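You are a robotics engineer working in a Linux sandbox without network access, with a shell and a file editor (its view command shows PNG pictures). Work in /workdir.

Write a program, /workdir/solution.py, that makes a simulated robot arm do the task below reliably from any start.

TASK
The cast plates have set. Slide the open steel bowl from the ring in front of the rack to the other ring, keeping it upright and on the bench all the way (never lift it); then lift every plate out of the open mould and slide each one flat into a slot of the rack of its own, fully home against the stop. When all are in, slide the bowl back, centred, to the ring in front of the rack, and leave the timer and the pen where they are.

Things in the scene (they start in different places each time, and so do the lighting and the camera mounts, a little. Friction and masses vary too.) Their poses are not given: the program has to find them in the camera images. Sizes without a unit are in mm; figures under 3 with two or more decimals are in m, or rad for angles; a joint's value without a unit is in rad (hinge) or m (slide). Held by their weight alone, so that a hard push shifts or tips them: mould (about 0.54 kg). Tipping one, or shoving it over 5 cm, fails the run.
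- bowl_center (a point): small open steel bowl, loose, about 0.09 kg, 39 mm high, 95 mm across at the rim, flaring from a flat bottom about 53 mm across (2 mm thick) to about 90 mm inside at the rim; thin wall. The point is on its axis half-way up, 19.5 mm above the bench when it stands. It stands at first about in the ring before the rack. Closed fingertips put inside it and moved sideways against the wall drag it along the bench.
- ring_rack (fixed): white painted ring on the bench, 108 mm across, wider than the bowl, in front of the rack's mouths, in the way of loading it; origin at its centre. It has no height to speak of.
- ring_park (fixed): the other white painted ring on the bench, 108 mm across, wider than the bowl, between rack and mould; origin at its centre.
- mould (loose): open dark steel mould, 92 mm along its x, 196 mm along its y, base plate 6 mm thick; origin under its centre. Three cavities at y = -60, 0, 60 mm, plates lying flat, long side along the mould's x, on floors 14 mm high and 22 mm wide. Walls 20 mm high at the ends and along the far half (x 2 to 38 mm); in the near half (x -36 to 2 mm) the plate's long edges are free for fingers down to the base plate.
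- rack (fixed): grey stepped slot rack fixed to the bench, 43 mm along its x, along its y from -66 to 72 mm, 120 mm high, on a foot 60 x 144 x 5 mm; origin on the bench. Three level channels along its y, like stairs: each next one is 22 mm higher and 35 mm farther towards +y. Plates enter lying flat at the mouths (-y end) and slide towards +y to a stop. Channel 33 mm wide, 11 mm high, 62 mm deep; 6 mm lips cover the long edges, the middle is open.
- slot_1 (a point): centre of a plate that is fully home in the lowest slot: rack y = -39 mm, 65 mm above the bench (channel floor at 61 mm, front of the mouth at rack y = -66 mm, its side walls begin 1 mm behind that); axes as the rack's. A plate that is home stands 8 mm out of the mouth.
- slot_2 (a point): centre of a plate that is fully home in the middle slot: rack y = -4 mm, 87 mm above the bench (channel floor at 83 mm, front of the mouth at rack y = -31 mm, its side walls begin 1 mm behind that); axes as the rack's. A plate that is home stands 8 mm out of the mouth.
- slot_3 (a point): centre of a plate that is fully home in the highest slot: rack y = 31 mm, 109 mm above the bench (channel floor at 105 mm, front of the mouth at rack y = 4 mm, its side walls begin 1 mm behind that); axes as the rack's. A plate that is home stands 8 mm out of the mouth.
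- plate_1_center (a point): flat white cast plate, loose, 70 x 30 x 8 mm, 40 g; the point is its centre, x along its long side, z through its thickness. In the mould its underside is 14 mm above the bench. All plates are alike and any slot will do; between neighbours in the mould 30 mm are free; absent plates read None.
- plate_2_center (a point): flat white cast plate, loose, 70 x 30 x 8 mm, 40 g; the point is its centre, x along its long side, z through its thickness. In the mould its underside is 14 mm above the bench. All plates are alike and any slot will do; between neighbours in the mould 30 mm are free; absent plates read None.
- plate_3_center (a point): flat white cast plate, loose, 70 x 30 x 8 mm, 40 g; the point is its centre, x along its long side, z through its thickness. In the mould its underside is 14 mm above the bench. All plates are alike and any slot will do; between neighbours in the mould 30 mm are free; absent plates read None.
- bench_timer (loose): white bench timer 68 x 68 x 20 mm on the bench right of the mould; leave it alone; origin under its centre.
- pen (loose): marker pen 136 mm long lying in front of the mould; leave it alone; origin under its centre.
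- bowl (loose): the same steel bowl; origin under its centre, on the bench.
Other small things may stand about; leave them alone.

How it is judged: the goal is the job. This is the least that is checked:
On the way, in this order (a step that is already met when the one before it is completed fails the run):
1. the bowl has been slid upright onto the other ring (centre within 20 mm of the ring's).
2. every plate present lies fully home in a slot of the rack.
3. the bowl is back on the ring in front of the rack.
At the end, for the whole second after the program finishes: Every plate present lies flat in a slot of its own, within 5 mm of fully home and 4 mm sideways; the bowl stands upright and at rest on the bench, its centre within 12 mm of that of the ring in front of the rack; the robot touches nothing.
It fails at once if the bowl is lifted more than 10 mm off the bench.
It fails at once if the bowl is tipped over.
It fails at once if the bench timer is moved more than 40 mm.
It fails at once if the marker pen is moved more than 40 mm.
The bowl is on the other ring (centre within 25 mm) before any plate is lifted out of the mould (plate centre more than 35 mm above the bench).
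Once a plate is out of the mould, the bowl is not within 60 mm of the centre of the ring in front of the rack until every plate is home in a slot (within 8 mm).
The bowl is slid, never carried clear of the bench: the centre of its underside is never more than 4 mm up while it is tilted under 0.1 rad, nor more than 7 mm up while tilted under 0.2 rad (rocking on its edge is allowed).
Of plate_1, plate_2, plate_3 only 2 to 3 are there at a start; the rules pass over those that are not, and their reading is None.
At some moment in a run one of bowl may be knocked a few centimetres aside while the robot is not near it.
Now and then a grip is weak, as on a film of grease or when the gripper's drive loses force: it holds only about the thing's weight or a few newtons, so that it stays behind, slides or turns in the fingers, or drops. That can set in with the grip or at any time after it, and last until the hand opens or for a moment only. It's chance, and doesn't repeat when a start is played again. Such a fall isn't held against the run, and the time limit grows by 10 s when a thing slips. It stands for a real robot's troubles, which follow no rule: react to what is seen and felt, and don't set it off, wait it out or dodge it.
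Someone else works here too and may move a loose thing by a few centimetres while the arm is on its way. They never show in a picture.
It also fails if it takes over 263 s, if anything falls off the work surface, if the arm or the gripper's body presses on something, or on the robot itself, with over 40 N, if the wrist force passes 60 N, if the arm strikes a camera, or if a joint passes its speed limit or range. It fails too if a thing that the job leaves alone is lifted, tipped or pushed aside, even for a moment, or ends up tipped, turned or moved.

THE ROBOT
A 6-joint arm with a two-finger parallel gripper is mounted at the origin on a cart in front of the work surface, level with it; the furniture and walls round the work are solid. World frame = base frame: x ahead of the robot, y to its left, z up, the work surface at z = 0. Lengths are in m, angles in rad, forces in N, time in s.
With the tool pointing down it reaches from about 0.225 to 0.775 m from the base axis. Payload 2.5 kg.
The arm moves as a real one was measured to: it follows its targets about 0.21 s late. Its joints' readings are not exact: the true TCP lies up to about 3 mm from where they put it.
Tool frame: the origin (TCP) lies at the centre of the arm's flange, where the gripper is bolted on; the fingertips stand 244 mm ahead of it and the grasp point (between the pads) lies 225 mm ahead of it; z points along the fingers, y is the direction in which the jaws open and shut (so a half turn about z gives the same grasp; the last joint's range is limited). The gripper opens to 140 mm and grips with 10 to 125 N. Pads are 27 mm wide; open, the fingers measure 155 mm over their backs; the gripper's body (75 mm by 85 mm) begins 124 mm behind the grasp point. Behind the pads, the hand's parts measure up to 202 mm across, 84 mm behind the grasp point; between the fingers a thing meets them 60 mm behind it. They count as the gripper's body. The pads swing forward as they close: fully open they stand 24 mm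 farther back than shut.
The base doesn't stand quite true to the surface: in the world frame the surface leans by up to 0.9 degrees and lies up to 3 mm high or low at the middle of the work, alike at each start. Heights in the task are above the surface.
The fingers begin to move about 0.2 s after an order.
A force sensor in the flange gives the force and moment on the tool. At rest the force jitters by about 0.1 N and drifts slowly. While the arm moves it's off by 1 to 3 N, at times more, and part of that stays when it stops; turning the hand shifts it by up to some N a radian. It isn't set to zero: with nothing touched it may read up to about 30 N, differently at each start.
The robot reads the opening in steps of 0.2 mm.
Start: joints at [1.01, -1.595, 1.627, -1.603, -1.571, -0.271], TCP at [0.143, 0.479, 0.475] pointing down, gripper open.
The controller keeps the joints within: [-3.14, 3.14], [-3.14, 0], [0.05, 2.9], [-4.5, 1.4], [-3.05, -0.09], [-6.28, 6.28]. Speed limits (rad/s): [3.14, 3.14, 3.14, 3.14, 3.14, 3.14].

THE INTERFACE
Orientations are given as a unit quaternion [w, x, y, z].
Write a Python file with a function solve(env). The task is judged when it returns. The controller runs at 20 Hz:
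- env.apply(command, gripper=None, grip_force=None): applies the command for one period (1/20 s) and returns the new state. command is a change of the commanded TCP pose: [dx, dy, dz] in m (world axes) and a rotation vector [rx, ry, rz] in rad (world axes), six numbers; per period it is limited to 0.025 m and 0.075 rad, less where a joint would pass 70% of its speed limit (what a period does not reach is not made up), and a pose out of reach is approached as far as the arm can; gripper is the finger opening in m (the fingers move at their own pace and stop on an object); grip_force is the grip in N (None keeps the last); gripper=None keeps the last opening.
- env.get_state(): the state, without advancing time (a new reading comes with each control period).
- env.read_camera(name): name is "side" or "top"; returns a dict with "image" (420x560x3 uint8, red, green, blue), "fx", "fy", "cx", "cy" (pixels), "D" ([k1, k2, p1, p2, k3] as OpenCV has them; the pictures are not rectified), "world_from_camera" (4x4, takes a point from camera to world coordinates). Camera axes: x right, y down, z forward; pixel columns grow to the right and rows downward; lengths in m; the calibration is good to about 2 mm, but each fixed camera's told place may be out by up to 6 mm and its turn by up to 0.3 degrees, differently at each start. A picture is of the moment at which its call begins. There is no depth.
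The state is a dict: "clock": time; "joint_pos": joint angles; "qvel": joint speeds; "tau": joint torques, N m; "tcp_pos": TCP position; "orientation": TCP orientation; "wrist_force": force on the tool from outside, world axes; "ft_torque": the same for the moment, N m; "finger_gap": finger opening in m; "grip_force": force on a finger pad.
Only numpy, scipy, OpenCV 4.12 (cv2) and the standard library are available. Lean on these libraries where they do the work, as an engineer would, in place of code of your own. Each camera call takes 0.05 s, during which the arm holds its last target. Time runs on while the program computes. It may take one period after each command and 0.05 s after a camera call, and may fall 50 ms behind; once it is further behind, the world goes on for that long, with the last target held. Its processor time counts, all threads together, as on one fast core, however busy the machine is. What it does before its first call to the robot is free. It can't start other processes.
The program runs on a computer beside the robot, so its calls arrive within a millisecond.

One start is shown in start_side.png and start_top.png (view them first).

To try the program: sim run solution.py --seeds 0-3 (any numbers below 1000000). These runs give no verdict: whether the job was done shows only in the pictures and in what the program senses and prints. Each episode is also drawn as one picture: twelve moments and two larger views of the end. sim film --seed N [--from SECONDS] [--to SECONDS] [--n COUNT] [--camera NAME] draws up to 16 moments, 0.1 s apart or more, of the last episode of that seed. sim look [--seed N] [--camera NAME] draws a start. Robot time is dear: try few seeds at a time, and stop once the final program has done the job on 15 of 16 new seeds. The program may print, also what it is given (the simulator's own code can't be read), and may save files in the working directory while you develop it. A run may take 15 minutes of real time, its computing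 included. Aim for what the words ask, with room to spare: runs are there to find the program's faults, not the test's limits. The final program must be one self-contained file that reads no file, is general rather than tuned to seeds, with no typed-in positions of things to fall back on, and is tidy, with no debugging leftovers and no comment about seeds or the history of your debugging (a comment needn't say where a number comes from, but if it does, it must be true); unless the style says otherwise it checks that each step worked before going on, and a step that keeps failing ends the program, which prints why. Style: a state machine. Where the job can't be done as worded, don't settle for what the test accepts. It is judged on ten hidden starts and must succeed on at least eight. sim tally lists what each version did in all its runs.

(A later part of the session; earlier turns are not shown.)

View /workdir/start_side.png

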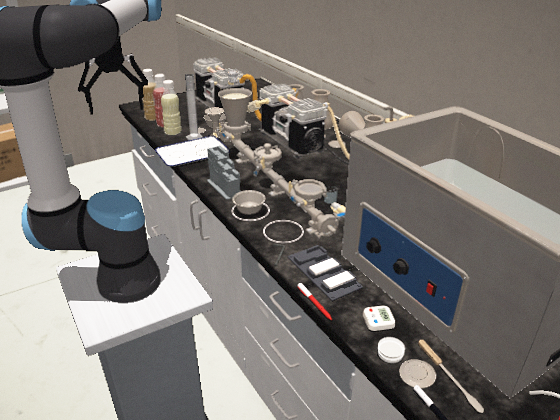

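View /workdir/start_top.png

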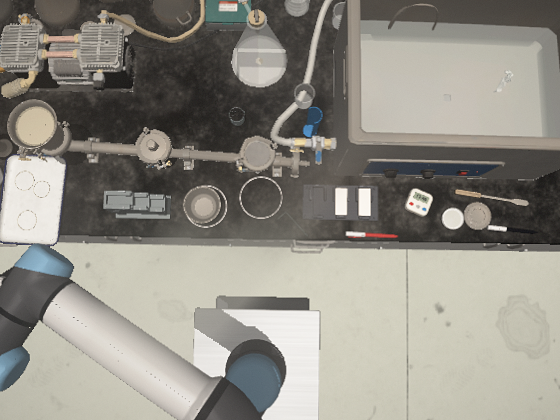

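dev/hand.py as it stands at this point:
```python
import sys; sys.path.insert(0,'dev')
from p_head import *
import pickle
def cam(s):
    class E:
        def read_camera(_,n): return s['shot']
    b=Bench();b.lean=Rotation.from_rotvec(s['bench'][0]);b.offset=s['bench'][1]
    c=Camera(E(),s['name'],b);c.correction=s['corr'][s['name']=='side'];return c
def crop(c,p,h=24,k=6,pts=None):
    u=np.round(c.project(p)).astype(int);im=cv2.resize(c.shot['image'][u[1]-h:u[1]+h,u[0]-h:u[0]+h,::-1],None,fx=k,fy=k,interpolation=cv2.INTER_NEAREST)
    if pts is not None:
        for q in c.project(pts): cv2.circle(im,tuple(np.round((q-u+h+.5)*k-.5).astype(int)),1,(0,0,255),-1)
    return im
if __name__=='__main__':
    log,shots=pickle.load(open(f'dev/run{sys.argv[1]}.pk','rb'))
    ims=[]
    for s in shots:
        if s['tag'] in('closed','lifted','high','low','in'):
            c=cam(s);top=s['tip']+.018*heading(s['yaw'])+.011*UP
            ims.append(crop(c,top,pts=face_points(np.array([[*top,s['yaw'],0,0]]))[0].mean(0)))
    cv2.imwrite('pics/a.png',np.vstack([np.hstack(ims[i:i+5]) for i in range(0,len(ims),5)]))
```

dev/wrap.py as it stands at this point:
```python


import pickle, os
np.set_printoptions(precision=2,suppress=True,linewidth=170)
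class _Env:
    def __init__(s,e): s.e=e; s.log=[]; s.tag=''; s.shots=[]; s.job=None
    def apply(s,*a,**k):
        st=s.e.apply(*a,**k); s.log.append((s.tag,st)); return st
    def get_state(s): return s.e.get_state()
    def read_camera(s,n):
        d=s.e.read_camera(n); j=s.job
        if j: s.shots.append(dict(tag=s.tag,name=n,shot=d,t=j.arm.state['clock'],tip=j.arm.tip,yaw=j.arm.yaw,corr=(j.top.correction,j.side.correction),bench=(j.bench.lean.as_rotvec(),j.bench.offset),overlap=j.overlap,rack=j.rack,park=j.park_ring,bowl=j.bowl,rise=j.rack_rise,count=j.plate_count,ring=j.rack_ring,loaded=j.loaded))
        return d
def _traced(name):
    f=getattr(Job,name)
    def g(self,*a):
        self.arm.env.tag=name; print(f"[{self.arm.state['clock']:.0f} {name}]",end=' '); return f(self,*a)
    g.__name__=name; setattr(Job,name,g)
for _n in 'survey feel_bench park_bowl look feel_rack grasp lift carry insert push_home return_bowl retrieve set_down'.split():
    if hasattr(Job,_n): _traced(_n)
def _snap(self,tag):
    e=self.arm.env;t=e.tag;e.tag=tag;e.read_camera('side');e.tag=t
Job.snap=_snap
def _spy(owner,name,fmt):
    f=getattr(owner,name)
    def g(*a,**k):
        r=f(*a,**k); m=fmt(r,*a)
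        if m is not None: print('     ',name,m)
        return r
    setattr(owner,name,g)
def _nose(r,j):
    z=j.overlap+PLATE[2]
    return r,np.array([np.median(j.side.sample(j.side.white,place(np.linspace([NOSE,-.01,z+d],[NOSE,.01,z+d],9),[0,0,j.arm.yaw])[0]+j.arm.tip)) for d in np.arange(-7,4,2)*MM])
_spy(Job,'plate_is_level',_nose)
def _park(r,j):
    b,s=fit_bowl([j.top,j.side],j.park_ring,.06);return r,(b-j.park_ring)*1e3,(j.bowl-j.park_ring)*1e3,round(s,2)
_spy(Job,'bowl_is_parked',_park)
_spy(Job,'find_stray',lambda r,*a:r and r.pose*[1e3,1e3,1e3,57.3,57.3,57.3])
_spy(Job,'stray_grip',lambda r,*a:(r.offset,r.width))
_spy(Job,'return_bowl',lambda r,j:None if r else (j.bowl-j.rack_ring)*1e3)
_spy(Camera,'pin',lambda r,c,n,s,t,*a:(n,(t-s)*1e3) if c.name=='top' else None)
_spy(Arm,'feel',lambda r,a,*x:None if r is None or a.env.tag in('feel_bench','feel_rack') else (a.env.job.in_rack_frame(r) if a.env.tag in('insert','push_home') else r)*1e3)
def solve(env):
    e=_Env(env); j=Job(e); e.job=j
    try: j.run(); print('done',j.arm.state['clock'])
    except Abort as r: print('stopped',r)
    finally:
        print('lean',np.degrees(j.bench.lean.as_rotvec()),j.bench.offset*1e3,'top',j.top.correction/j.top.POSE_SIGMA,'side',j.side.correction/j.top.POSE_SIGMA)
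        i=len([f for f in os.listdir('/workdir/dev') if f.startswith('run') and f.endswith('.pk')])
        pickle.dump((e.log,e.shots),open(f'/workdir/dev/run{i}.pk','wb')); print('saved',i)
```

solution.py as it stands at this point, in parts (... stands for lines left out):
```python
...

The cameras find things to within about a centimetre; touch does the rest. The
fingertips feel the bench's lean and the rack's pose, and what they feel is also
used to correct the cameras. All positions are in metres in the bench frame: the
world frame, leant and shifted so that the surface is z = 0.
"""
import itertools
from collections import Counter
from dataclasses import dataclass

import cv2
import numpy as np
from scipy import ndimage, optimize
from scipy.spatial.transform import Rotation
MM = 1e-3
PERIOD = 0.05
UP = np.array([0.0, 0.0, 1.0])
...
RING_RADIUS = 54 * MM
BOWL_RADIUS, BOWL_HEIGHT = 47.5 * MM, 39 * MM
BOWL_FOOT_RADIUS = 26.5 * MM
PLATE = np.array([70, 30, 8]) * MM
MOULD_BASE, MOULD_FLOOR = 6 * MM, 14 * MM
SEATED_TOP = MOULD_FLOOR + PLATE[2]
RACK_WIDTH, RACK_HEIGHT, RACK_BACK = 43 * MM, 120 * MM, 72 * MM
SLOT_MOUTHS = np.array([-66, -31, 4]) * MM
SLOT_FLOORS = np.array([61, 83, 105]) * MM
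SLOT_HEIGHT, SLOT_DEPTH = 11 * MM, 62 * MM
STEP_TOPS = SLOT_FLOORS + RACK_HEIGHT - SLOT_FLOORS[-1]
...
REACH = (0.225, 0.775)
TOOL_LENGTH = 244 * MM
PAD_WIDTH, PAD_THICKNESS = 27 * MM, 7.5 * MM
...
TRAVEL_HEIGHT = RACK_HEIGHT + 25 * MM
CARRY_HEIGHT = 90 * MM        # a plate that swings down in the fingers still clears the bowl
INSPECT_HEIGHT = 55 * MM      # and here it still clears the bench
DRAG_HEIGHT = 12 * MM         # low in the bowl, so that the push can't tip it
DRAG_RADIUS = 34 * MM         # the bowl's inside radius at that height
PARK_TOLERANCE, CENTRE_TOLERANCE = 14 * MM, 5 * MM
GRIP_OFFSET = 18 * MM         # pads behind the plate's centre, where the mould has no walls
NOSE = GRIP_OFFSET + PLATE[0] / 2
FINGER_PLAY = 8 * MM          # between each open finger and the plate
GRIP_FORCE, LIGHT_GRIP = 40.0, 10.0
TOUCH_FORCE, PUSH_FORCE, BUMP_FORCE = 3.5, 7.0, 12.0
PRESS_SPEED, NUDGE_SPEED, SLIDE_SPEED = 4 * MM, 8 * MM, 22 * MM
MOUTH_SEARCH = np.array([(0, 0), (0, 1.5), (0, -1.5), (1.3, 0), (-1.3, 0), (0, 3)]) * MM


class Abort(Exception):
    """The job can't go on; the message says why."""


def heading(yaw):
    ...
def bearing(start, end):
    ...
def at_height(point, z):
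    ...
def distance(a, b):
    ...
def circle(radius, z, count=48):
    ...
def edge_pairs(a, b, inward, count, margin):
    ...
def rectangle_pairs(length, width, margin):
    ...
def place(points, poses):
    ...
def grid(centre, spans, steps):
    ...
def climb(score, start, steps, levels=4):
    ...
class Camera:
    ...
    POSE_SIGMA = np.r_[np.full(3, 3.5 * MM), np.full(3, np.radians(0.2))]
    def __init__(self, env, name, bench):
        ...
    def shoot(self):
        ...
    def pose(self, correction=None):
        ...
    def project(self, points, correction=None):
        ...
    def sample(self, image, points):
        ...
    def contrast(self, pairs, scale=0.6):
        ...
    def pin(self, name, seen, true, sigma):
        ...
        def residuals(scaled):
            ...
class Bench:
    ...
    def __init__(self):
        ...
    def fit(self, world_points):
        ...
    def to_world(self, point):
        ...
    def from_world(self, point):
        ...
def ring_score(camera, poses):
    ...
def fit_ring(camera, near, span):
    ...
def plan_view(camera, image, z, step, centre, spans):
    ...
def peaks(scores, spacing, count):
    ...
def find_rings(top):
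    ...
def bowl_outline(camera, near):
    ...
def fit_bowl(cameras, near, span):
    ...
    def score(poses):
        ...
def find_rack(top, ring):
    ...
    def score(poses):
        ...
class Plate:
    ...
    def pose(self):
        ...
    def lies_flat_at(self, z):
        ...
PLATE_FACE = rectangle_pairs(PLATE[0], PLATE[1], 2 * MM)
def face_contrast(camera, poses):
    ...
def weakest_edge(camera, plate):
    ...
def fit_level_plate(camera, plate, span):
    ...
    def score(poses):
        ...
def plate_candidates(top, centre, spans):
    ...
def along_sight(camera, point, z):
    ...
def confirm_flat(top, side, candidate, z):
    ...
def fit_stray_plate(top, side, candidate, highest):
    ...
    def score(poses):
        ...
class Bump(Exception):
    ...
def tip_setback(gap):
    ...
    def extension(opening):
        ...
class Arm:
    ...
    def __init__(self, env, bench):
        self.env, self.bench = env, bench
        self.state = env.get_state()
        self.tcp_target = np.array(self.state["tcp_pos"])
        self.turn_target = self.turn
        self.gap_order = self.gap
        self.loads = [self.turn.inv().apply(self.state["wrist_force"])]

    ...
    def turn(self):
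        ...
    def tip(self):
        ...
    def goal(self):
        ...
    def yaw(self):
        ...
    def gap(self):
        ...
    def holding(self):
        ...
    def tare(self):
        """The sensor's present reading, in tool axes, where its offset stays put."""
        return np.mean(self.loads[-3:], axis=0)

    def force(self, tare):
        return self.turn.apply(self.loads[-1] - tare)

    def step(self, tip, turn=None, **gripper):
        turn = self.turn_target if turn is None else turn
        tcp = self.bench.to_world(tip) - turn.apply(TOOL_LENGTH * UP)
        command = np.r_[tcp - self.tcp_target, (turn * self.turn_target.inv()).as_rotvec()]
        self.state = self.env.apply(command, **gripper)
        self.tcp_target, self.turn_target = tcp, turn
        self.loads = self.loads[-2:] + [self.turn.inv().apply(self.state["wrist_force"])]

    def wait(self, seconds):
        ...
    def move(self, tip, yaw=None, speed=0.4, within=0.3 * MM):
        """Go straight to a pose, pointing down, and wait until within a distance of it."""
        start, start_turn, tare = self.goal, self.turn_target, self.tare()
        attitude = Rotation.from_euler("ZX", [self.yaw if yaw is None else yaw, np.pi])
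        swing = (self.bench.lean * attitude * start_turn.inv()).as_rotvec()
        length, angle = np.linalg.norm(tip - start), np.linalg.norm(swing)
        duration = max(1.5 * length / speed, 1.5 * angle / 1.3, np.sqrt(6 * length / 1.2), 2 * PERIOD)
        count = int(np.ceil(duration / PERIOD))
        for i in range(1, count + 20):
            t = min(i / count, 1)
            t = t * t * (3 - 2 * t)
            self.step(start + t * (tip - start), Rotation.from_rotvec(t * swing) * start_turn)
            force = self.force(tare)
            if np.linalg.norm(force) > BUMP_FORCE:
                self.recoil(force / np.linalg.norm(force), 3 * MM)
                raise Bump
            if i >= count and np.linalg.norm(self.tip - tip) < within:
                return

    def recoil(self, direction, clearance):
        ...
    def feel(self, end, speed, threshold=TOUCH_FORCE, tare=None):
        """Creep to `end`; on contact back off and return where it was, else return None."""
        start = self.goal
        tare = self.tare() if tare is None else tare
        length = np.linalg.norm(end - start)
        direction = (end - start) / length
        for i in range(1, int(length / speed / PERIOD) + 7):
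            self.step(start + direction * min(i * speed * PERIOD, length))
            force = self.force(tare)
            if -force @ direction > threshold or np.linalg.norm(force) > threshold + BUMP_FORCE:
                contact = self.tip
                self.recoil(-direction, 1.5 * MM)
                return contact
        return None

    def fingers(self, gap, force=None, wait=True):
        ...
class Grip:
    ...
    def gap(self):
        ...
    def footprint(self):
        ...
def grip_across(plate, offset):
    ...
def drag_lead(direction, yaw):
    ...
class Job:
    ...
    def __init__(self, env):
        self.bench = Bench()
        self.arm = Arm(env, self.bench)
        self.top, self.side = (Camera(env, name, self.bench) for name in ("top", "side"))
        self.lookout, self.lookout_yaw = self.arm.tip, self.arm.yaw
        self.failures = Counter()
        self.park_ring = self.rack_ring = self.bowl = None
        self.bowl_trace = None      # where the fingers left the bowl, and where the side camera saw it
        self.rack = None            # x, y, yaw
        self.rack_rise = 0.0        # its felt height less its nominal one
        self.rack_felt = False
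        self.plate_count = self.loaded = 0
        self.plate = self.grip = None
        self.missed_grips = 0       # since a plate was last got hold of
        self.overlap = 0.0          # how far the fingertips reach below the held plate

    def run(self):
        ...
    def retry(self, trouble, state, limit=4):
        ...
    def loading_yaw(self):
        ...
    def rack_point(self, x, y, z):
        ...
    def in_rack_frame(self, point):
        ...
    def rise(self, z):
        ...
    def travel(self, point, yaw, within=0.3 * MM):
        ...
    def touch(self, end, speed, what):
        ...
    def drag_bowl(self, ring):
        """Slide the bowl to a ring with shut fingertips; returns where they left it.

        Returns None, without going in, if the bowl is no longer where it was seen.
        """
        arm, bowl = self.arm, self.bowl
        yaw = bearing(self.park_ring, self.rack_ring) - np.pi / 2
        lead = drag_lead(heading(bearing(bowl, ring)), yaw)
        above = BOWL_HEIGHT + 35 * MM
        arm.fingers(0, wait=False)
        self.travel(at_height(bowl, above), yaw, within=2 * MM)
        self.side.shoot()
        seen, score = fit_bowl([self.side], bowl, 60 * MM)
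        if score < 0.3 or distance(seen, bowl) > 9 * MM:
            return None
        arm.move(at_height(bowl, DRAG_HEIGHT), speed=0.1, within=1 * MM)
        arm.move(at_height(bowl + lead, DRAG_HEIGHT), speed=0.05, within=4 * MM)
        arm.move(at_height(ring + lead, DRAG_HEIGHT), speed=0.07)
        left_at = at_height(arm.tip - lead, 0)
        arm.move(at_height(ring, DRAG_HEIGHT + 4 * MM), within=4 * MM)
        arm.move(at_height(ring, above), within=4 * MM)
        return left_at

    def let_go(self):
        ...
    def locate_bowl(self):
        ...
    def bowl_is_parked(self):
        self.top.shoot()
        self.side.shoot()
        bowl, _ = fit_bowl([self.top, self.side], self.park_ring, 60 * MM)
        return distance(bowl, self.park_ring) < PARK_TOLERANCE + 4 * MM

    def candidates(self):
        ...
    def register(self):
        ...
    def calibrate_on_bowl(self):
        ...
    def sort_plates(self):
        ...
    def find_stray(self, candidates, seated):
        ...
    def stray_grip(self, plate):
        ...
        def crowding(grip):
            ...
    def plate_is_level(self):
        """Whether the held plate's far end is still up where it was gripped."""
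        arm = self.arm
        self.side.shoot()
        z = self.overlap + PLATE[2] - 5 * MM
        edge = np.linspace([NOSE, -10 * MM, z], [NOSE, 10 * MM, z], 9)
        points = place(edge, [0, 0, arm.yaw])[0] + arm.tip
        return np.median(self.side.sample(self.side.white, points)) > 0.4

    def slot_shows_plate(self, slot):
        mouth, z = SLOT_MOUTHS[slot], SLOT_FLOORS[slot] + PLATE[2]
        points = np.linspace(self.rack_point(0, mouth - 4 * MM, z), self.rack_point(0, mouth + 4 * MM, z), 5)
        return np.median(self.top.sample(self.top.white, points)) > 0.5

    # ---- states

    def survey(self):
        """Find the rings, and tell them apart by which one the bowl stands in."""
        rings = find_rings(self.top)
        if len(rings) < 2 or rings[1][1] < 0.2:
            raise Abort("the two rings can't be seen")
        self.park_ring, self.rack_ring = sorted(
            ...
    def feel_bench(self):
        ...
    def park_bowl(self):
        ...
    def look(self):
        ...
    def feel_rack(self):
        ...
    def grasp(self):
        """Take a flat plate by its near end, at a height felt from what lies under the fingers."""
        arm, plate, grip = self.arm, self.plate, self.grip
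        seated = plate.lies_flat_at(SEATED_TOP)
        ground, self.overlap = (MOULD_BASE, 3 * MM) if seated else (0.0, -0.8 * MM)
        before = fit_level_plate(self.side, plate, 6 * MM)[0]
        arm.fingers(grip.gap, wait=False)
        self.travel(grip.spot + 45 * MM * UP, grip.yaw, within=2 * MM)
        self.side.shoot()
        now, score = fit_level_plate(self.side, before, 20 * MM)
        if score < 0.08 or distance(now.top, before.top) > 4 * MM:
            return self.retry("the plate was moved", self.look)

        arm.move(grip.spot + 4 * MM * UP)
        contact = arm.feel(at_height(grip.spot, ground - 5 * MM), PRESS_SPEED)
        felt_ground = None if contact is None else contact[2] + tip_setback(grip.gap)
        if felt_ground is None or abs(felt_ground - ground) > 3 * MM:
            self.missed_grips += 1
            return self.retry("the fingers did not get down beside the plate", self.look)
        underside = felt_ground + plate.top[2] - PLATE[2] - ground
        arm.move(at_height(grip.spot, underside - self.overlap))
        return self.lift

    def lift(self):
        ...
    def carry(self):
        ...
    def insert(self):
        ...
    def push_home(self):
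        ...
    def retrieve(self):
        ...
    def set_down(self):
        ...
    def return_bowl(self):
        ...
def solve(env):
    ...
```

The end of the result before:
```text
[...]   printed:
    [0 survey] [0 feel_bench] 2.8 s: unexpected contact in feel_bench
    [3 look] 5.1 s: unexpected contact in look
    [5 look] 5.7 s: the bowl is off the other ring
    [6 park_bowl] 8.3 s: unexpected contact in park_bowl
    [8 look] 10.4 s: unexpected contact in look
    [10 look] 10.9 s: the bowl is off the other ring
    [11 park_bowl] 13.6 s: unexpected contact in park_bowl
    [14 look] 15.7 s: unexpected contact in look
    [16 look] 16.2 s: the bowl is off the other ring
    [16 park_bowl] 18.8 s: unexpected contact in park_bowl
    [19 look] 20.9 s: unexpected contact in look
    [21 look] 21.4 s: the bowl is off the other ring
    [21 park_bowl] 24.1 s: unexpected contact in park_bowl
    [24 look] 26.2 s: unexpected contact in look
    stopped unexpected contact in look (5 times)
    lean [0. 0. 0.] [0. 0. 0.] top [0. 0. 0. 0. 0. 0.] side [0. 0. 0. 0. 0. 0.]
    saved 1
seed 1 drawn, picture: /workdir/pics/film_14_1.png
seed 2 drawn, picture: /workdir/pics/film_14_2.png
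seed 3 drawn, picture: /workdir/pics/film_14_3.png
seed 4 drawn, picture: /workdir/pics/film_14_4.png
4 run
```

```bash
cd /workdir; cat > dev/f.py <<'E'
import sys,pickle,numpy as np
from scipy.spatial.transform import Rotation as R
np.set_printoptions(precision=1,suppress=True,linewidth=170)
for k in sys.argv[1:]:
    log,shots=pickle.load(open(f'dev/run{k}.pk','rb'))
    print('run',k)
    F=np.array([R.from_quat(np.roll(s['orientation'],-1)).inv().apply(s['wrist_force']) for t,s in log]);Q=np.array([s['joint_pos'] for t,s in log])
    for i in range(0,110,7): print(log[i][0],round(log[i][1]['clock'],1),Q[i],F[i],log[i][1]['wrist_force'])
    print('range',np.percentile(F,1,0),np.percentile(F,99,0))
E
python3 dev/f.py 1 2 3; python3 - <<'E'
import sys; sys.path.insert(0,'/workdir/dev')
from hand import *
ims=[]
for k in (2,3,4):
    log,shots=pickle.load(open(f'/workdir/dev/run{k}.pk','rb'))
    S=[s for s in shots if s['tag'] in('lift','carry') and s['name']=='side'][:5]
    ims.append(np.hstack([crop(cam(s),s['tip']+.02*heading(s['yaw'])) for s in S]))
cv2.imwrite('/workdir/pics/a.png',np.vstack(ims))
E
```

View /workdir/pics/a.png

```text
run 1
feel_bench 0.2 [ 1.  -1.6  1.6 -1.6 -1.6 -0.3] [ -5.6 -15.    4.8] [-16.   -1.1  -4.8]
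feel_bench 0.6 [ 1.  -1.6  1.6 -1.6 -1.6 -0.3] [ -5.1 -16.2   5.5] [-17.    0.2  -5.5]
feel_bench 0.9 [ 0.8 -1.7  1.8 -1.6 -1.6 -0.3] [ -6.4 -15.    4.9] [-16.3   1.1  -4.9]
feel_bench 1.3 [ 0.6 -1.8  1.9 -1.6 -1.6 -0.3] [-10.3 -13.6   5.7] [-17.    1.4  -5.7]
feel_bench 1.6 [ 0.2 -1.9  2.  -1.7 -1.6 -0.3] [-14.   -9.3   4.8] [-16.8   0.9  -4.8]
feel_bench 2.0 [-0.1 -1.8  2.  -1.8 -1.6 -0.3] [-15.2  -6.7   4.3] [-16.4   2.7  -4.3]
feel_bench 2.3 [-0.1 -1.8  2.  -1.8 -1.6 -0.2] [-15.8  -6.1   4.6] [-16.4   4.1  -4.6]
feel_bench 2.7 [-0.1 -1.8  2.  -1.8 -1.6 -0.2] [-15.3  -4.9   4.7] [-15.8   3.1  -4.7]
look 3.0 [-0.1 -1.8  2.  -1.8 -1.6 -0.2] [-15.   -4.4   5.2] [-15.4   2.5  -5.2]
look 3.4 [ 0.1 -1.8  2.  -1.7 -1.6 -0.2] [-14.   -5.9   4.5] [-15.1   1.8  -4.5]
look 3.7 [ 0.4 -1.9  2.  -1.7 -1.6 -0.2] [-12.6 -10.    4.2] [-16.    1.6  -4.2]
look 4.1 [ 0.7 -1.8  1.8 -1.6 -1.6 -0.2] [-10.2 -13.5   5.7] [-16.9   0.2  -5.7]
look 4.4 [ 0.9 -1.7  1.7 -1.6 -1.6 -0.3] [ -5.5 -17.6   3.8] [-18.4   1.7  -3.8]
look 4.8 [ 0.9 -1.7  1.7 -1.6 -1.6 -0.3] [ -6.2 -14.4   4.4] [-15.6  -1.1  -4.4]
look 5.1 [ 0.9 -1.7  1.7 -1.6 -1.6 -0.4] [ -5.7 -15.4   5. ] [-16.4  -0.3  -5. ]
look 5.5 [ 0.9 -1.7  1.7 -1.6 -1.6 -0.3] [ -7.  -13.9   4.9] [-15.4  -2.2  -4.9]
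range [-15.7 -17.2   3.4] [-4.9 -3.1  6.1]
run 2
feel_bench 0.2 [ 1.  -1.6  1.6 -1.6 -1.6 -0.3] [ 1.5  6.2 -0.5] [ 6.3 -0.3  0.5]
feel_bench 0.6 [ 1.  -1.6  1.6 -1.6 -1.6 -0.3] [ 2.3  4.8 -1. ] [5.3 0.6 1. ]
feel_bench 0.9 [ 0.8 -1.7  1.8 -1.6 -1.6 -0.3] [ 3.   5.2 -0.2] [6.  0.4 0.2]
feel_bench 1.3 [ 0.6 -1.8  1.9 -1.6 -1.6 -0.3] [4.1 4.6 0. ] [ 6.1  0.1 -0. ]
feel_bench 1.6 [ 0.2 -1.9  2.  -1.7 -1.6 -0.3] [ 4.5  4.3 -0.7] [ 6.1 -1.2  0.7]
feel_bench 2.0 [-0.1 -1.8  2.  -1.8 -1.6 -0.3] [ 6.2  4.2 -0.7] [ 7.2 -2.4  0.7]
feel_bench 2.3 [-0.2 -1.7  1.9 -1.8 -1.6 -0.3] [ 7.4  2.6 -0.2] [ 7.5 -2.1  0.2]
feel_bench 2.7 [-0.3 -1.6  1.9 -1.8 -1.6 -0.3] [6.4 2.  0. ] [ 6.5 -1.9 -0. ]
feel_bench 3.0 [-0.3 -1.6  2.  -1.9 -1.6 -0.3] [ 6.7  2.6 -1.4] [ 6.7 -2.6  1.4]
feel_bench 3.4 [-0.3 -1.5  2.1 -2.1 -1.6 -0.3] [ 6.6  2.4 -0.1] [ 6.6 -2.4  0.1]
feel_bench 3.7 [-0.3 -1.5  2.1 -2.2 -1.6 -0.3] [ 6.6  1.7 -0.5] [ 6.6 -1.7  0.5]
feel_bench 4.1 [-0.3 -1.5  2.1 -2.2 -1.6 -0.3] [ 6.4  1.8 -0.7] [ 6.4 -1.8  0.7]
feel_bench 4.4 [-0.3 -1.5  2.1 -2.2 -1.6 -0.3] [ 6.3  1.9 -0.9] [ 6.3 -1.9  0.9]
feel_bench 4.8 [-0.3 -1.5  2.1 -2.2 -1.6 -0.3] [ 6.2  1.9 -0.5] [ 6.2 -1.9  0.5]
feel_bench 5.1 [-0.3 -1.5  2.1 -2.2 -1.6 -0.3] [ 7.   1.9 -0.7] [ 7.  -1.9  0.7]
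feel_bench 5.5 [-0.3 -1.5  2.1 -2.2 -1.6 -0.3] [ 6.7  2.1 -0.2] [ 6.7 -2.1  0.2]
range [-1.2  1.4 -4. ] [7.4 7.1 1.2]
run 3
feel_bench 0.2 [ 1.  -1.6  1.6 -1.6 -1.6 -0.3] [-12.1   5.6   6.1] [  1.9 -13.2  -6.1]
feel_bench 0.6 [ 1.  -1.6  1.6 -1.6 -1.6 -0.3] [-10.5   5.4   5.3] [  1.9 -11.6  -5.3]
feel_bench 0.9 [ 0.8 -1.7  1.8 -1.6 -1.6 -0.3] [-11.1   5.6   6.5] [  0.  -12.4  -6.5]
feel_bench 1.3 [ 0.6 -1.8  1.9 -1.6 -1.6 -0.3] [-9.5  8.4  5.2] [ -0.1 -12.7  -5.2]
feel_bench 1.6 [ 0.2 -1.9  2.  -1.7 -1.6 -0.3] [-8.9 10.   6.5] [ -2.5 -13.2  -6.5]
feel_bench 2.0 [-0.1 -1.8  2.  -1.8 -1.6 -0.3] [-6.6 12.1  5.7] [ -3.4 -13.4  -5.7]
feel_bench 2.3 [-0.2 -1.7  1.9 -1.8 -1.6 -0.3] [-4.7 13.1  5.8] [ -3.9 -13.4  -5.8]
feel_bench 2.7 [-0.2 -1.7  1.9 -1.8 -1.6 -0.3] [-4.5 12.8  5.3] [ -4.5 -12.8  -5.3]
feel_bench 3.0 [-0.3 -1.6  2.  -1.9 -1.6 -0.3] [-4.2 13.4  4.8] [ -4.2 -13.4  -4.8]
feel_bench 3.4 [-0.3 -1.5  2.1 -2.1 -1.6 -0.3] [-4.7 13.   6.5] [ -4.7 -13.   -6.5]
feel_bench 3.7 [-0.3 -1.5  2.1 -2.2 -1.6 -0.3] [-4.4 12.7  6.1] [ -4.4 -12.7  -6.1]
feel_bench 4.1 [-0.3 -1.5  2.1 -2.2 -1.6 -0.3] [-4.7 12.6  6. ] [ -4.7 -12.6  -6. ]
feel_bench 4.4 [-0.3 -1.5  2.1 -2.2 -1.6 -0.3] [-4.9 13.   5.7] [ -4.9 -13.1  -5.7]
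feel_bench 4.8 [-0.3 -1.5  2.1 -2.2 -1.6 -0.3] [-4.8 12.6  5.3] [ -4.8 -12.6  -5.3]
feel_bench 5.1 [-0.3 -1.5  2.1 -2.2 -1.6 -0.3] [-4.5 13.   5.1] [ -4.5 -13.   -5.1]
feel_bench 5.5 [-0.3 -1.5  2.1 -2.2 -1.6 -0.3] [-4.8 12.9  5.3] [ -4.8 -12.9  -5.3]
range [-12.9   1.7   2.3] [-4.  14.3  7.2]
```

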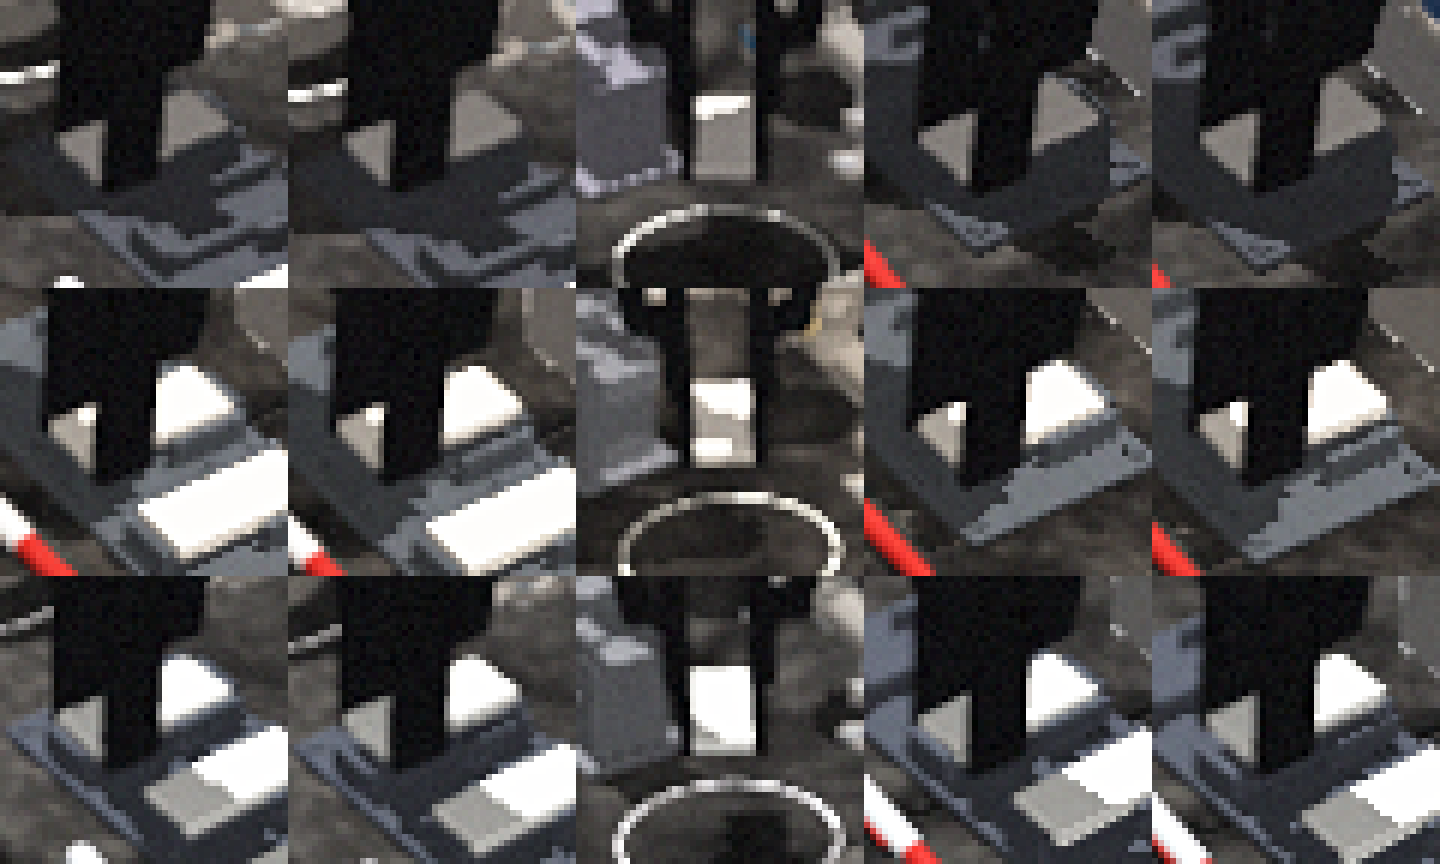

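```bash
cd /workdir; cat > dev/ed.py <<'E'
def edit(*pairs,path='/workdir/solution.py'):
    s=open(path).read()
    for a,b in zip(pairs[::2],pairs[1::2]):
        assert s.count(a)==1,(s.count(a),a)
        s=s.replace(a,b)
    open(path,'w').write(s)
E
python3 - <<'E'
import sys; sys.path.insert(0,'dev')
from ed import edit
edit('''self.loads = [self.turn.inv().apply(self.state["wrist_force"])]''','''self.loads = deque([np.array(self.state["wrist_force"])], maxlen=12)''',
'import Counter','import Counter, deque',
'''        """The sensor's present reading, in tool axes, where its offset stays put."""
        return np.mean(self.loads[-3:], axis=0)

    def force(self, tare):
        return self.turn.apply(self.loads[-1] - tare)
''','''        """The force sensor's present reading, to measure changes from."""
        return np.mean(list(self.loads)[-3:], axis=0)
''',
'''        self.loads = self.loads[-2:] + [self.turn.inv().apply(self.state["wrist_force"])]''','''        self.loads.append(np.array(self.state["wrist_force"]))''',
'start, start_turn, tare = self.goal, self.turn_target, self.tare()','start, start_turn = self.goal, self.turn_target',
'''            force = self.force(tare)
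            if np.linalg.norm(force) > BUMP''','''            force = self.loads[-1] - self.loads[max(-i - 1, -len(self.loads))]   # the offset drifts slowly
            if np.linalg.norm(force) > BUMP''',
'''            force = self.force(tare)
            if -force''','''            force = self.loads[-1] - tare
            if -force''',
'''        z = self.overlap + PLATE[2] - 5 * MM
        edge = np.linspace([NOSE, -10 * MM, z], [NOSE, 10 * MM, z], 9)
        points = place(edge, [0, 0, arm.yaw])[0] + arm.tip
        return np.median(self.side.sample(self.side.white, points)) > 0.4
''','''        z = self.overlap + PLATE[2]
        pairs = edge_pairs((NOSE, -10 * MM, z), (NOSE, 10 * MM, z), -UP, 9, 5 * MM)
        points = place(pairs, [0, 0, arm.yaw])[0] + arm.tip
        below, above = np.median(self.side.sample(self.side.white, points), axis=1)
        return below > SHADED_WHITE or below > 1.5 * above + 0.05

    def plate_has_moved(self):
        """Whether dark shows through where the plate was seen; never twice for the same place."""
        if self.doubted is not None and distance(self.doubted, self.plate.top) < 2 * MM:
            return False
        self.side.shoot()
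        inset = rectangle_pairs(PLATE[0], PLATE[1], 4 * MM)[0] + self.plate.top[2] * UP
        points = place(inset, [*self.plate.top[:2], self.plate.yaw])[0]
        if np.mean(self.side.sample(self.side.white, points) < SHADED_WHITE) < 0.15:
            return False
        self.doubted = self.plate.top
        return True
''',
'''        before = fit_level_plate(self.side, plate, 6 * MM)[0]
''','',
'''        self.side.shoot()
        now, score = fit_level_plate(self.side, before, 20 * MM)
        if score < 0.08 or distance(now.top, before.top) > 4 * MM:
''','''        if self.plate_has_moved():
''',
'''        self.missed_grips = 0       # since''','''        self.doubted = None         # where the side camera last missed a plate
        self.missed_grips = 0       # since''',
'''MOUTH_SEARCH =''','''SHADED_WHITE = 0.42           # a plate in the hand's shadow is brighter, the bench and mould darker
MOUTH_SEARCH =''')
edit("print('     ',name,m)","print(name,m,end=' | ' if name!='plate_is_level' else '\\n')",path='dev/wrap.py')
E
cat solution.py dev/wrap.py > dev/d.py; sim run dev/d.py --seeds 4-9
```

```text
seed 4: ran (151.52 s, 1.97 s of it while the program computed)
  peaks (forces smoothed over 0.04 s; joint_speed as a share of its limit): {'wrist_N': 10.99, 'joint_speed': 0.43}
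  printed:
    [0 survey] [0 feel_bench] [12 park_bowl] [22 look] pin ('bowl', array([8.07, 0.65, 0.  ])) | [25 feel_rack] pin ('rack', array([-2.51,  1.26, -0.1 ])) | [45 look] [48 grasp] feel [ 410.76 -169.23    4.52] | [59 lift] bowl_is_parked (True, array([-9.56,  0.94,  0.  ]), array([-8.81,  0.38,  0.  ]), 0.5) | plate_is_level (np.True_, array([0.97, 0.97, 0.97, 0.86, 0.63, 0.33], dtype=float32))
    [60 carry] plate_is_level (np.True_, array([1.  , 1.  , 1.  , 0.93, 0.83, 0.46], dtype=float32))
    [64 insert] [69 push_home] feel [  0.18 -87.37  59.95] | [74 look] [77 grasp] feel [ 416.87 -228.34    4.53] | [88 lift] bowl_is_parked (True, array([-8.81,  0.56,  0.  ]), array([-8.81,  0.19,  0.  ]), 0.53) | plate_is_level (np.True_, array([0.96, 0.97, 0.97, 0.9 , 0.63, 0.34], dtype=float32))
    [90 carry] plate_is_level (np.True_, array([1.  , 1.  , 1.  , 0.94, 0.84, 0.47], dtype=float32))
    [93 insert] [99 push_home] feel [  0.13 -52.31  81.93] | [104 look] [106 grasp] feel [ 422.95 -287.04    4.52] | [118 lift] bowl_is_parked (True, array([-8.81,  0.56,  0.  ]), array([-8.81,  0.38,  0.  ]), 0.53) | plate_is_level (np.True_, array([0.96, 0.97, 0.99, 0.91, 0.57, 0.29], dtype=float32))
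    [120 carry] plate_is_level (np.True_, array([1.  , 1.  , 1.  , 0.96, 0.89, 0.5 ], dtype=float32))
    [124 insert] [130 push_home] feel [  0.15 -17.28 103.93] | [135 look] [137 return_bowl] [148 look] [150 return_bowl] return_bowl [-0.37  0.94  0.  ] | done 149.8833
    lean [ 0.78 -0.25  0.  ] [-0.   -0.   -0.09] top [ 0.57  0.09  0.38  0.02 -1.04  0.64] side [ 0.69  2.91 -0.43 -0.35 -0.5  -0.82]
    saved 7
seed 5: ran (179.61 s, 2.06 s of it while the program computed)
  peaks (forces smoothed over 0.04 s; joint_speed as a share of its limit): {'wrist_N': 12.26, 'joint_speed': 0.43}; upsets: ['bowl knocked at 23.7 s']
  printed:
    [0 survey] [0 feel_bench] [12 park_bowl] [22 look] 25.1 s: the bowl is off the other ring
    [25 park_bowl] [33 look] [36 feel_rack] pin ('rack', array([0.5 , 3.61, 0.1 ])) | [57 look] [59 grasp] feel [ 412.38 -140.49    4.47] | [70 lift] bowl_is_parked (True, array([-2.63, -0.38,  0.  ]), array([-1.87, -1.31,  0.  ]), 0.45) | plate_is_level (np.True_, array([1.  , 1.  , 1.  , 0.94, 0.77, 0.49], dtype=float32))
    [72 carry] plate_is_level (np.True_, array([0.74, 0.74, 0.75, 0.69, 0.59, 0.36], dtype=float32))
    [75 insert] [81 push_home] feel [  0.14 -87.4   60.12] | [85 look] [88 grasp] feel [ 413.73 -199.53    4.46] | [99 lift] bowl_is_parked (True, array([-2.62, -0.56,  0.  ]), array([-1.87, -1.31,  0.  ]), 0.54) | plate_is_level (np.True_, array([0.55, 0.36, 0.26, 0.19, 0.18, 0.17], dtype=float32))
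    [101 carry] 101.3 s: the plate was dropped
    [101 look] [105 grasp] feel [ 413.9  -196.06    4.46] | [116 lift] bowl_is_parked (True, array([-2.62, -0.56,  0.  ]), array([-1.87, -1.31,  0.  ]), 0.55) | plate_is_level (np.True_, array([1.  , 1.  , 1.  , 0.92, 0.7 , 0.39], dtype=float32))
    [118 carry] plate_is_level (np.True_, array([0.74, 0.74, 0.74, 0.69, 0.6 , 0.36], dtype=float32))
    [121 insert] [127 push_home] feel [  0.16 -52.36  82.14] | [132 look] [134 grasp] feel [ 413.36 -253.7     4.45] | [146 lift] bowl_is_parked (True, array([-2.62, -0.56,  0.  ]), array([-1.87, -1.31,  0.  ]), 0.55) | plate_is_level (np.True_, array([0.99, 1.  , 1.  , 0.93, 0.72, 0.42], dtype=float32))
    [147 carry] plate_is_level (np.True_, array([0.74, 0.74, 0.75, 0.7 , 0.61, 0.42], dtype=float32))
    [151 insert] [158 push_home] feel [  0.13 -17.34 104.08] | [163 look] [165 return_bowl] [176 look] [178 return_bowl] return_bowl [-2.06  1.13  0.  ] | done 177.9583
    lean [ 0.75 -0.23  0.  ] [0. 0. 0.] top [ 0.03  0.31  0.09  0.44 -0.06  0.06] side [ 0.17  2.28 -0.71 -0.8   0.14 -0.78]
    saved 8
seed 6: ran (30.66 s, 1.11 s of it while the program computed)
  peaks (forces smoothed over 0.04 s; joint_speed as a share of its limit): {'wrist_N': 16.63, 'joint_speed': 0.32}; upsets: ['bowl knocked at 8.0 s']
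  printed:
    [0 survey] [0 feel_bench] 4.3 s: unexpected contact in feel_bench
    [4 look] 7.4 s: the bowl is off the other ring
    [7 park_bowl] 10.5 s: the bowl was moved
    [10 look] 12.9 s: the bowl is off the other ring
    [13 park_bowl] 15.9 s: the bowl was moved
    [16 look] 18.3 s: the bowl is off the other ring
    [18 park_bowl] 21.3 s: the bowl was moved
    [21 look] 23.7 s: the bowl is off the other ring
    [24 park_bowl] 26.7 s: the bowl was moved
    [27 look] 29.0 s: the bowl is off the other ring
    stopped the bowl is off the other ring (5 times)
    lean [0. 0. 0.] [0. 0. 0.] top [0. 0. 0. 0. 0. 0.] side [0. 0. 0. 0. 0. 0.]
    saved 5
seed 7: ran (144.32 s, 2.32 s of it while the program computed)
  peaks (forces smoothed over 0.04 s; joint_speed as a share of its limit): {'wrist_N': 13.02, 'joint_speed': 0.44}; upsets: ['bowl knocked at 12.9 s']
  printed:
    [0 survey] [0 feel_bench] [12 park_bowl] 15.1 s: the bowl was moved
    [15 look] 17.5 s: the bowl is off the other ring
    [17 park_bowl] [28 look] pin ('bowl', array([-1.42,  1.15,  0.  ])) | [31 feel_rack] pin ('rack', array([ 1.02,  0.04, -0.04])) | [52 look] [54 grasp] 58.4 s: the plate was moved
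    [58 look] [62 grasp] feel [ 403.78 -159.51    4.51] | [73 lift] bowl_is_parked (True, array([ 1.31, -0.75,  0.  ]), array([ 2.06, -1.12,  0.  ]), 0.5) | plate_is_level (np.True_, array([0.79, 0.81, 0.84, 0.79, 0.52, 0.27], dtype=float32))
    [75 carry] plate_is_level (np.True_, array([0.7 , 0.7 , 0.63, 0.52, 0.38, 0.32], dtype=float32))
    [78 insert] [84 push_home] feel [  0.12 -87.39  59.96] | [89 look] [91 grasp] 95.2 s: the plate was moved
    [95 look] [99 grasp] feel [ 412.89 -278.76    4.51] | [111 lift] bowl_is_parked (True, array([ 1.87, -0.94,  0.  ]), array([ 1.87, -1.12,  0.  ]), 0.62) | plate_is_level (np.True_, array([0.68, 0.75, 0.94, 0.88, 0.56, 0.29], dtype=float32))
    [112 carry] plate_is_level (np.True_, array([0.71, 0.69, 0.63, 0.53, 0.39, 0.33], dtype=float32))
    [116 insert] [122 push_home] feel [  0.11 -52.34  81.94] | [127 look] [129 return_bowl] [140 look] [143 return_bowl] return_bowl [-0.37  0.75  0.  ] | done 142.6833
    lean [ 0.77 -0.27  0.  ] [-0.   -0.   -0.29] top [-0.08  0.11 -0.02  0.19  0.18 -0.24] side [ 0.64 -0.11  0.17 -0.52 -0.52 -0.25]
    saved 6
seed 8: ran (132.58 s, 1.93 s of it while the program computed)
  peaks (forces smoothed over 0.04 s; joint_speed as a share of its limit): {'wrist_N': 14.15, 'joint_speed': 0.43}; upsets: ['bowl knocked at 25.6 s']
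  printed:
    [0 survey] [0 feel_bench] [12 park_bowl] [23 look] pin ('bowl', array([2.64, 4.2 , 0.  ])) | [26 feel_rack] pin ('rack', array([-1.97, -0.94, -0.17])) | [46 look] 47.9 s: the bowl is off the other ring
    [48 park_bowl] [56 look] [59 grasp] feel [ 413.01 -165.65    4.61] | [70 lift] bowl_is_parked (True, array([-0.38,  0.94,  0.  ]), array([0.38, 0.37, 0.  ]), 0.49) | plate_is_level (np.True_, array([0.93, 0.98, 0.98, 0.91, 0.6 , 0.34], dtype=float32))
    [71 carry] plate_is_level (np.True_, array([0.98, 0.99, 0.98, 0.93, 0.68, 0.27], dtype=float32))
    [75 insert] [81 push_home] feel [  0.15 -87.42  59.83] | [85 look] [88 grasp] feel [ 414.38 -225.36    4.62] | [99 lift] bowl_is_parked (True, array([0.  , 0.75, 0.  ]), array([0.38, 0.37, 0.  ]), 0.58) | plate_is_level (np.True_, array([0.89, 0.96, 0.98, 0.91, 0.71, 0.38], dtype=float32))
    [101 carry] plate_is_level (np.True_, array([0.98, 0.98, 0.98, 0.93, 0.72, 0.35], dtype=float32))
    [104 insert] [111 push_home] feel [  0.11 -52.36  81.8 ] | [116 look] [118 return_bowl] [129 look] [131 return_bowl] return_bowl [-0.75  1.13  0.  ] | done 130.9417
    lean [ 0.79 -0.24  0.  ] [-0.   -0.   -0.09] top [ 0.17  0.37 -0.17  0.42 -0.33  0.61] side [-0.08  1.31  0.46  0.62 -0.18  0.48]
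    saved 9
seed 9: ran (180.97 s, 2.17 s of it while the program computed)
  peaks (forces smoothed over 0.04 s; joint_speed as a share of its limit): {'wrist_N': 16.15, 'joint_speed': 0.43}; upsets: ['bowl knocked at 43.1 s']
  printed:
    [0 survey] [0 feel_bench] [13 park_bowl] [23 look] pin ('bowl', array([-4.99, -0.15,  0.  ])) | [26 feel_rack] pin ('rack', array([-2.78, -0.6 ,  0.28])) | [47 look] 48.9 s: the bowl is off the other ring
    [49 park_bowl] [57 look] [60 grasp] feel [ 414.87 -146.03    4.34] | [71 lift] bowl_is_parked (True, array([0.19, 2.25, 0.  ]), array([0.38, 1.69, 0.  ]), 0.48) | plate_is_level (np.True_, array([1.  , 1.  , 0.99, 0.95, 0.68, 0.4 ], dtype=float32))
    [72 carry] plate_is_level (np.True_, array([1.  , 1.  , 1.  , 1.  , 0.51, 0.16], dtype=float32))
    [76 insert] [81 push_home] feel [  0.2  -87.42  60.37] | [86 look] [89 grasp] feel [ 418.08 -205.83    4.28] | [100 lift] bowl_is_parked (True, array([0.37, 2.25, 0.  ]), array([0.38, 1.69, 0.  ]), 0.6) | plate_is_level (np.True_, array([1.  , 1.  , 1.  , 0.93, 0.68, 0.36], dtype=float32))
    [102 carry] plate_is_level (np.True_, array([1.  , 1.  , 1.  , 0.99, 0.51, 0.16], dtype=float32))
    [105 insert] [111 push_home] feel [  0.18 -52.37  82.35] | [116 look] [118 grasp] feel [ 421.36 -265.35    4.16] | [130 lift] bowl_is_parked (True, array([0.37, 2.25, 0.  ]), array([0.38, 1.69, 0.  ]), 0.6) | plate_is_level (np.True_, array([0.57, 0.36, 0.26, 0.18, 0.18, 0.17], dtype=float32))
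    [132 carry] 132.3 s: the plate was dropped
    [132 look] [136 grasp] feel [ 421.31 -262.19    4.26] | [148 lift] bowl_is_parked (True, array([0.37, 2.25, 0.  ]), array([0.38, 1.69, 0.  ]), 0.6) | plate_is_level (np.True_, array([1.  , 1.  , 0.96, 0.83, 0.52, 0.24], dtype=float32))
    [149 carry] plate_is_level (np.True_, array([1.  , 1.  , 1.  , 0.99, 0.5 , 0.17], dtype=float32))
    [153 insert] [160 push_home] feel [  0.11 -17.3  104.31] | [165 look] [166 return_bowl] [177 look] [179 return_bowl] return_bowl [0.19 0.19 0.  ] | done 179.3
    lean [ 0.69 -0.29  0.  ] [-0.   -0.   -0.45] top [-0.56 -0.02 -0.19 -0.16  0.65  0.67] side [ 1.16  1.13  0.08 -0.98 -1.03 -0.87]
    saved 10
seed 4 drawn, picture: /workdir/pics/film_20_4.png
seed 5 drawn, picture: /workdir/pics/film_20_5.png
seed 6 drawn, picture: /workdir/pics/film_20_6.png
seed 7 drawn, picture: /workdir/pics/film_20_7.png
seed 8 drawn, picture: /workdir/pics/film_20_8.png
seed 9 drawn, picture: /workdir/pics/film_20_9.png
6 run
```

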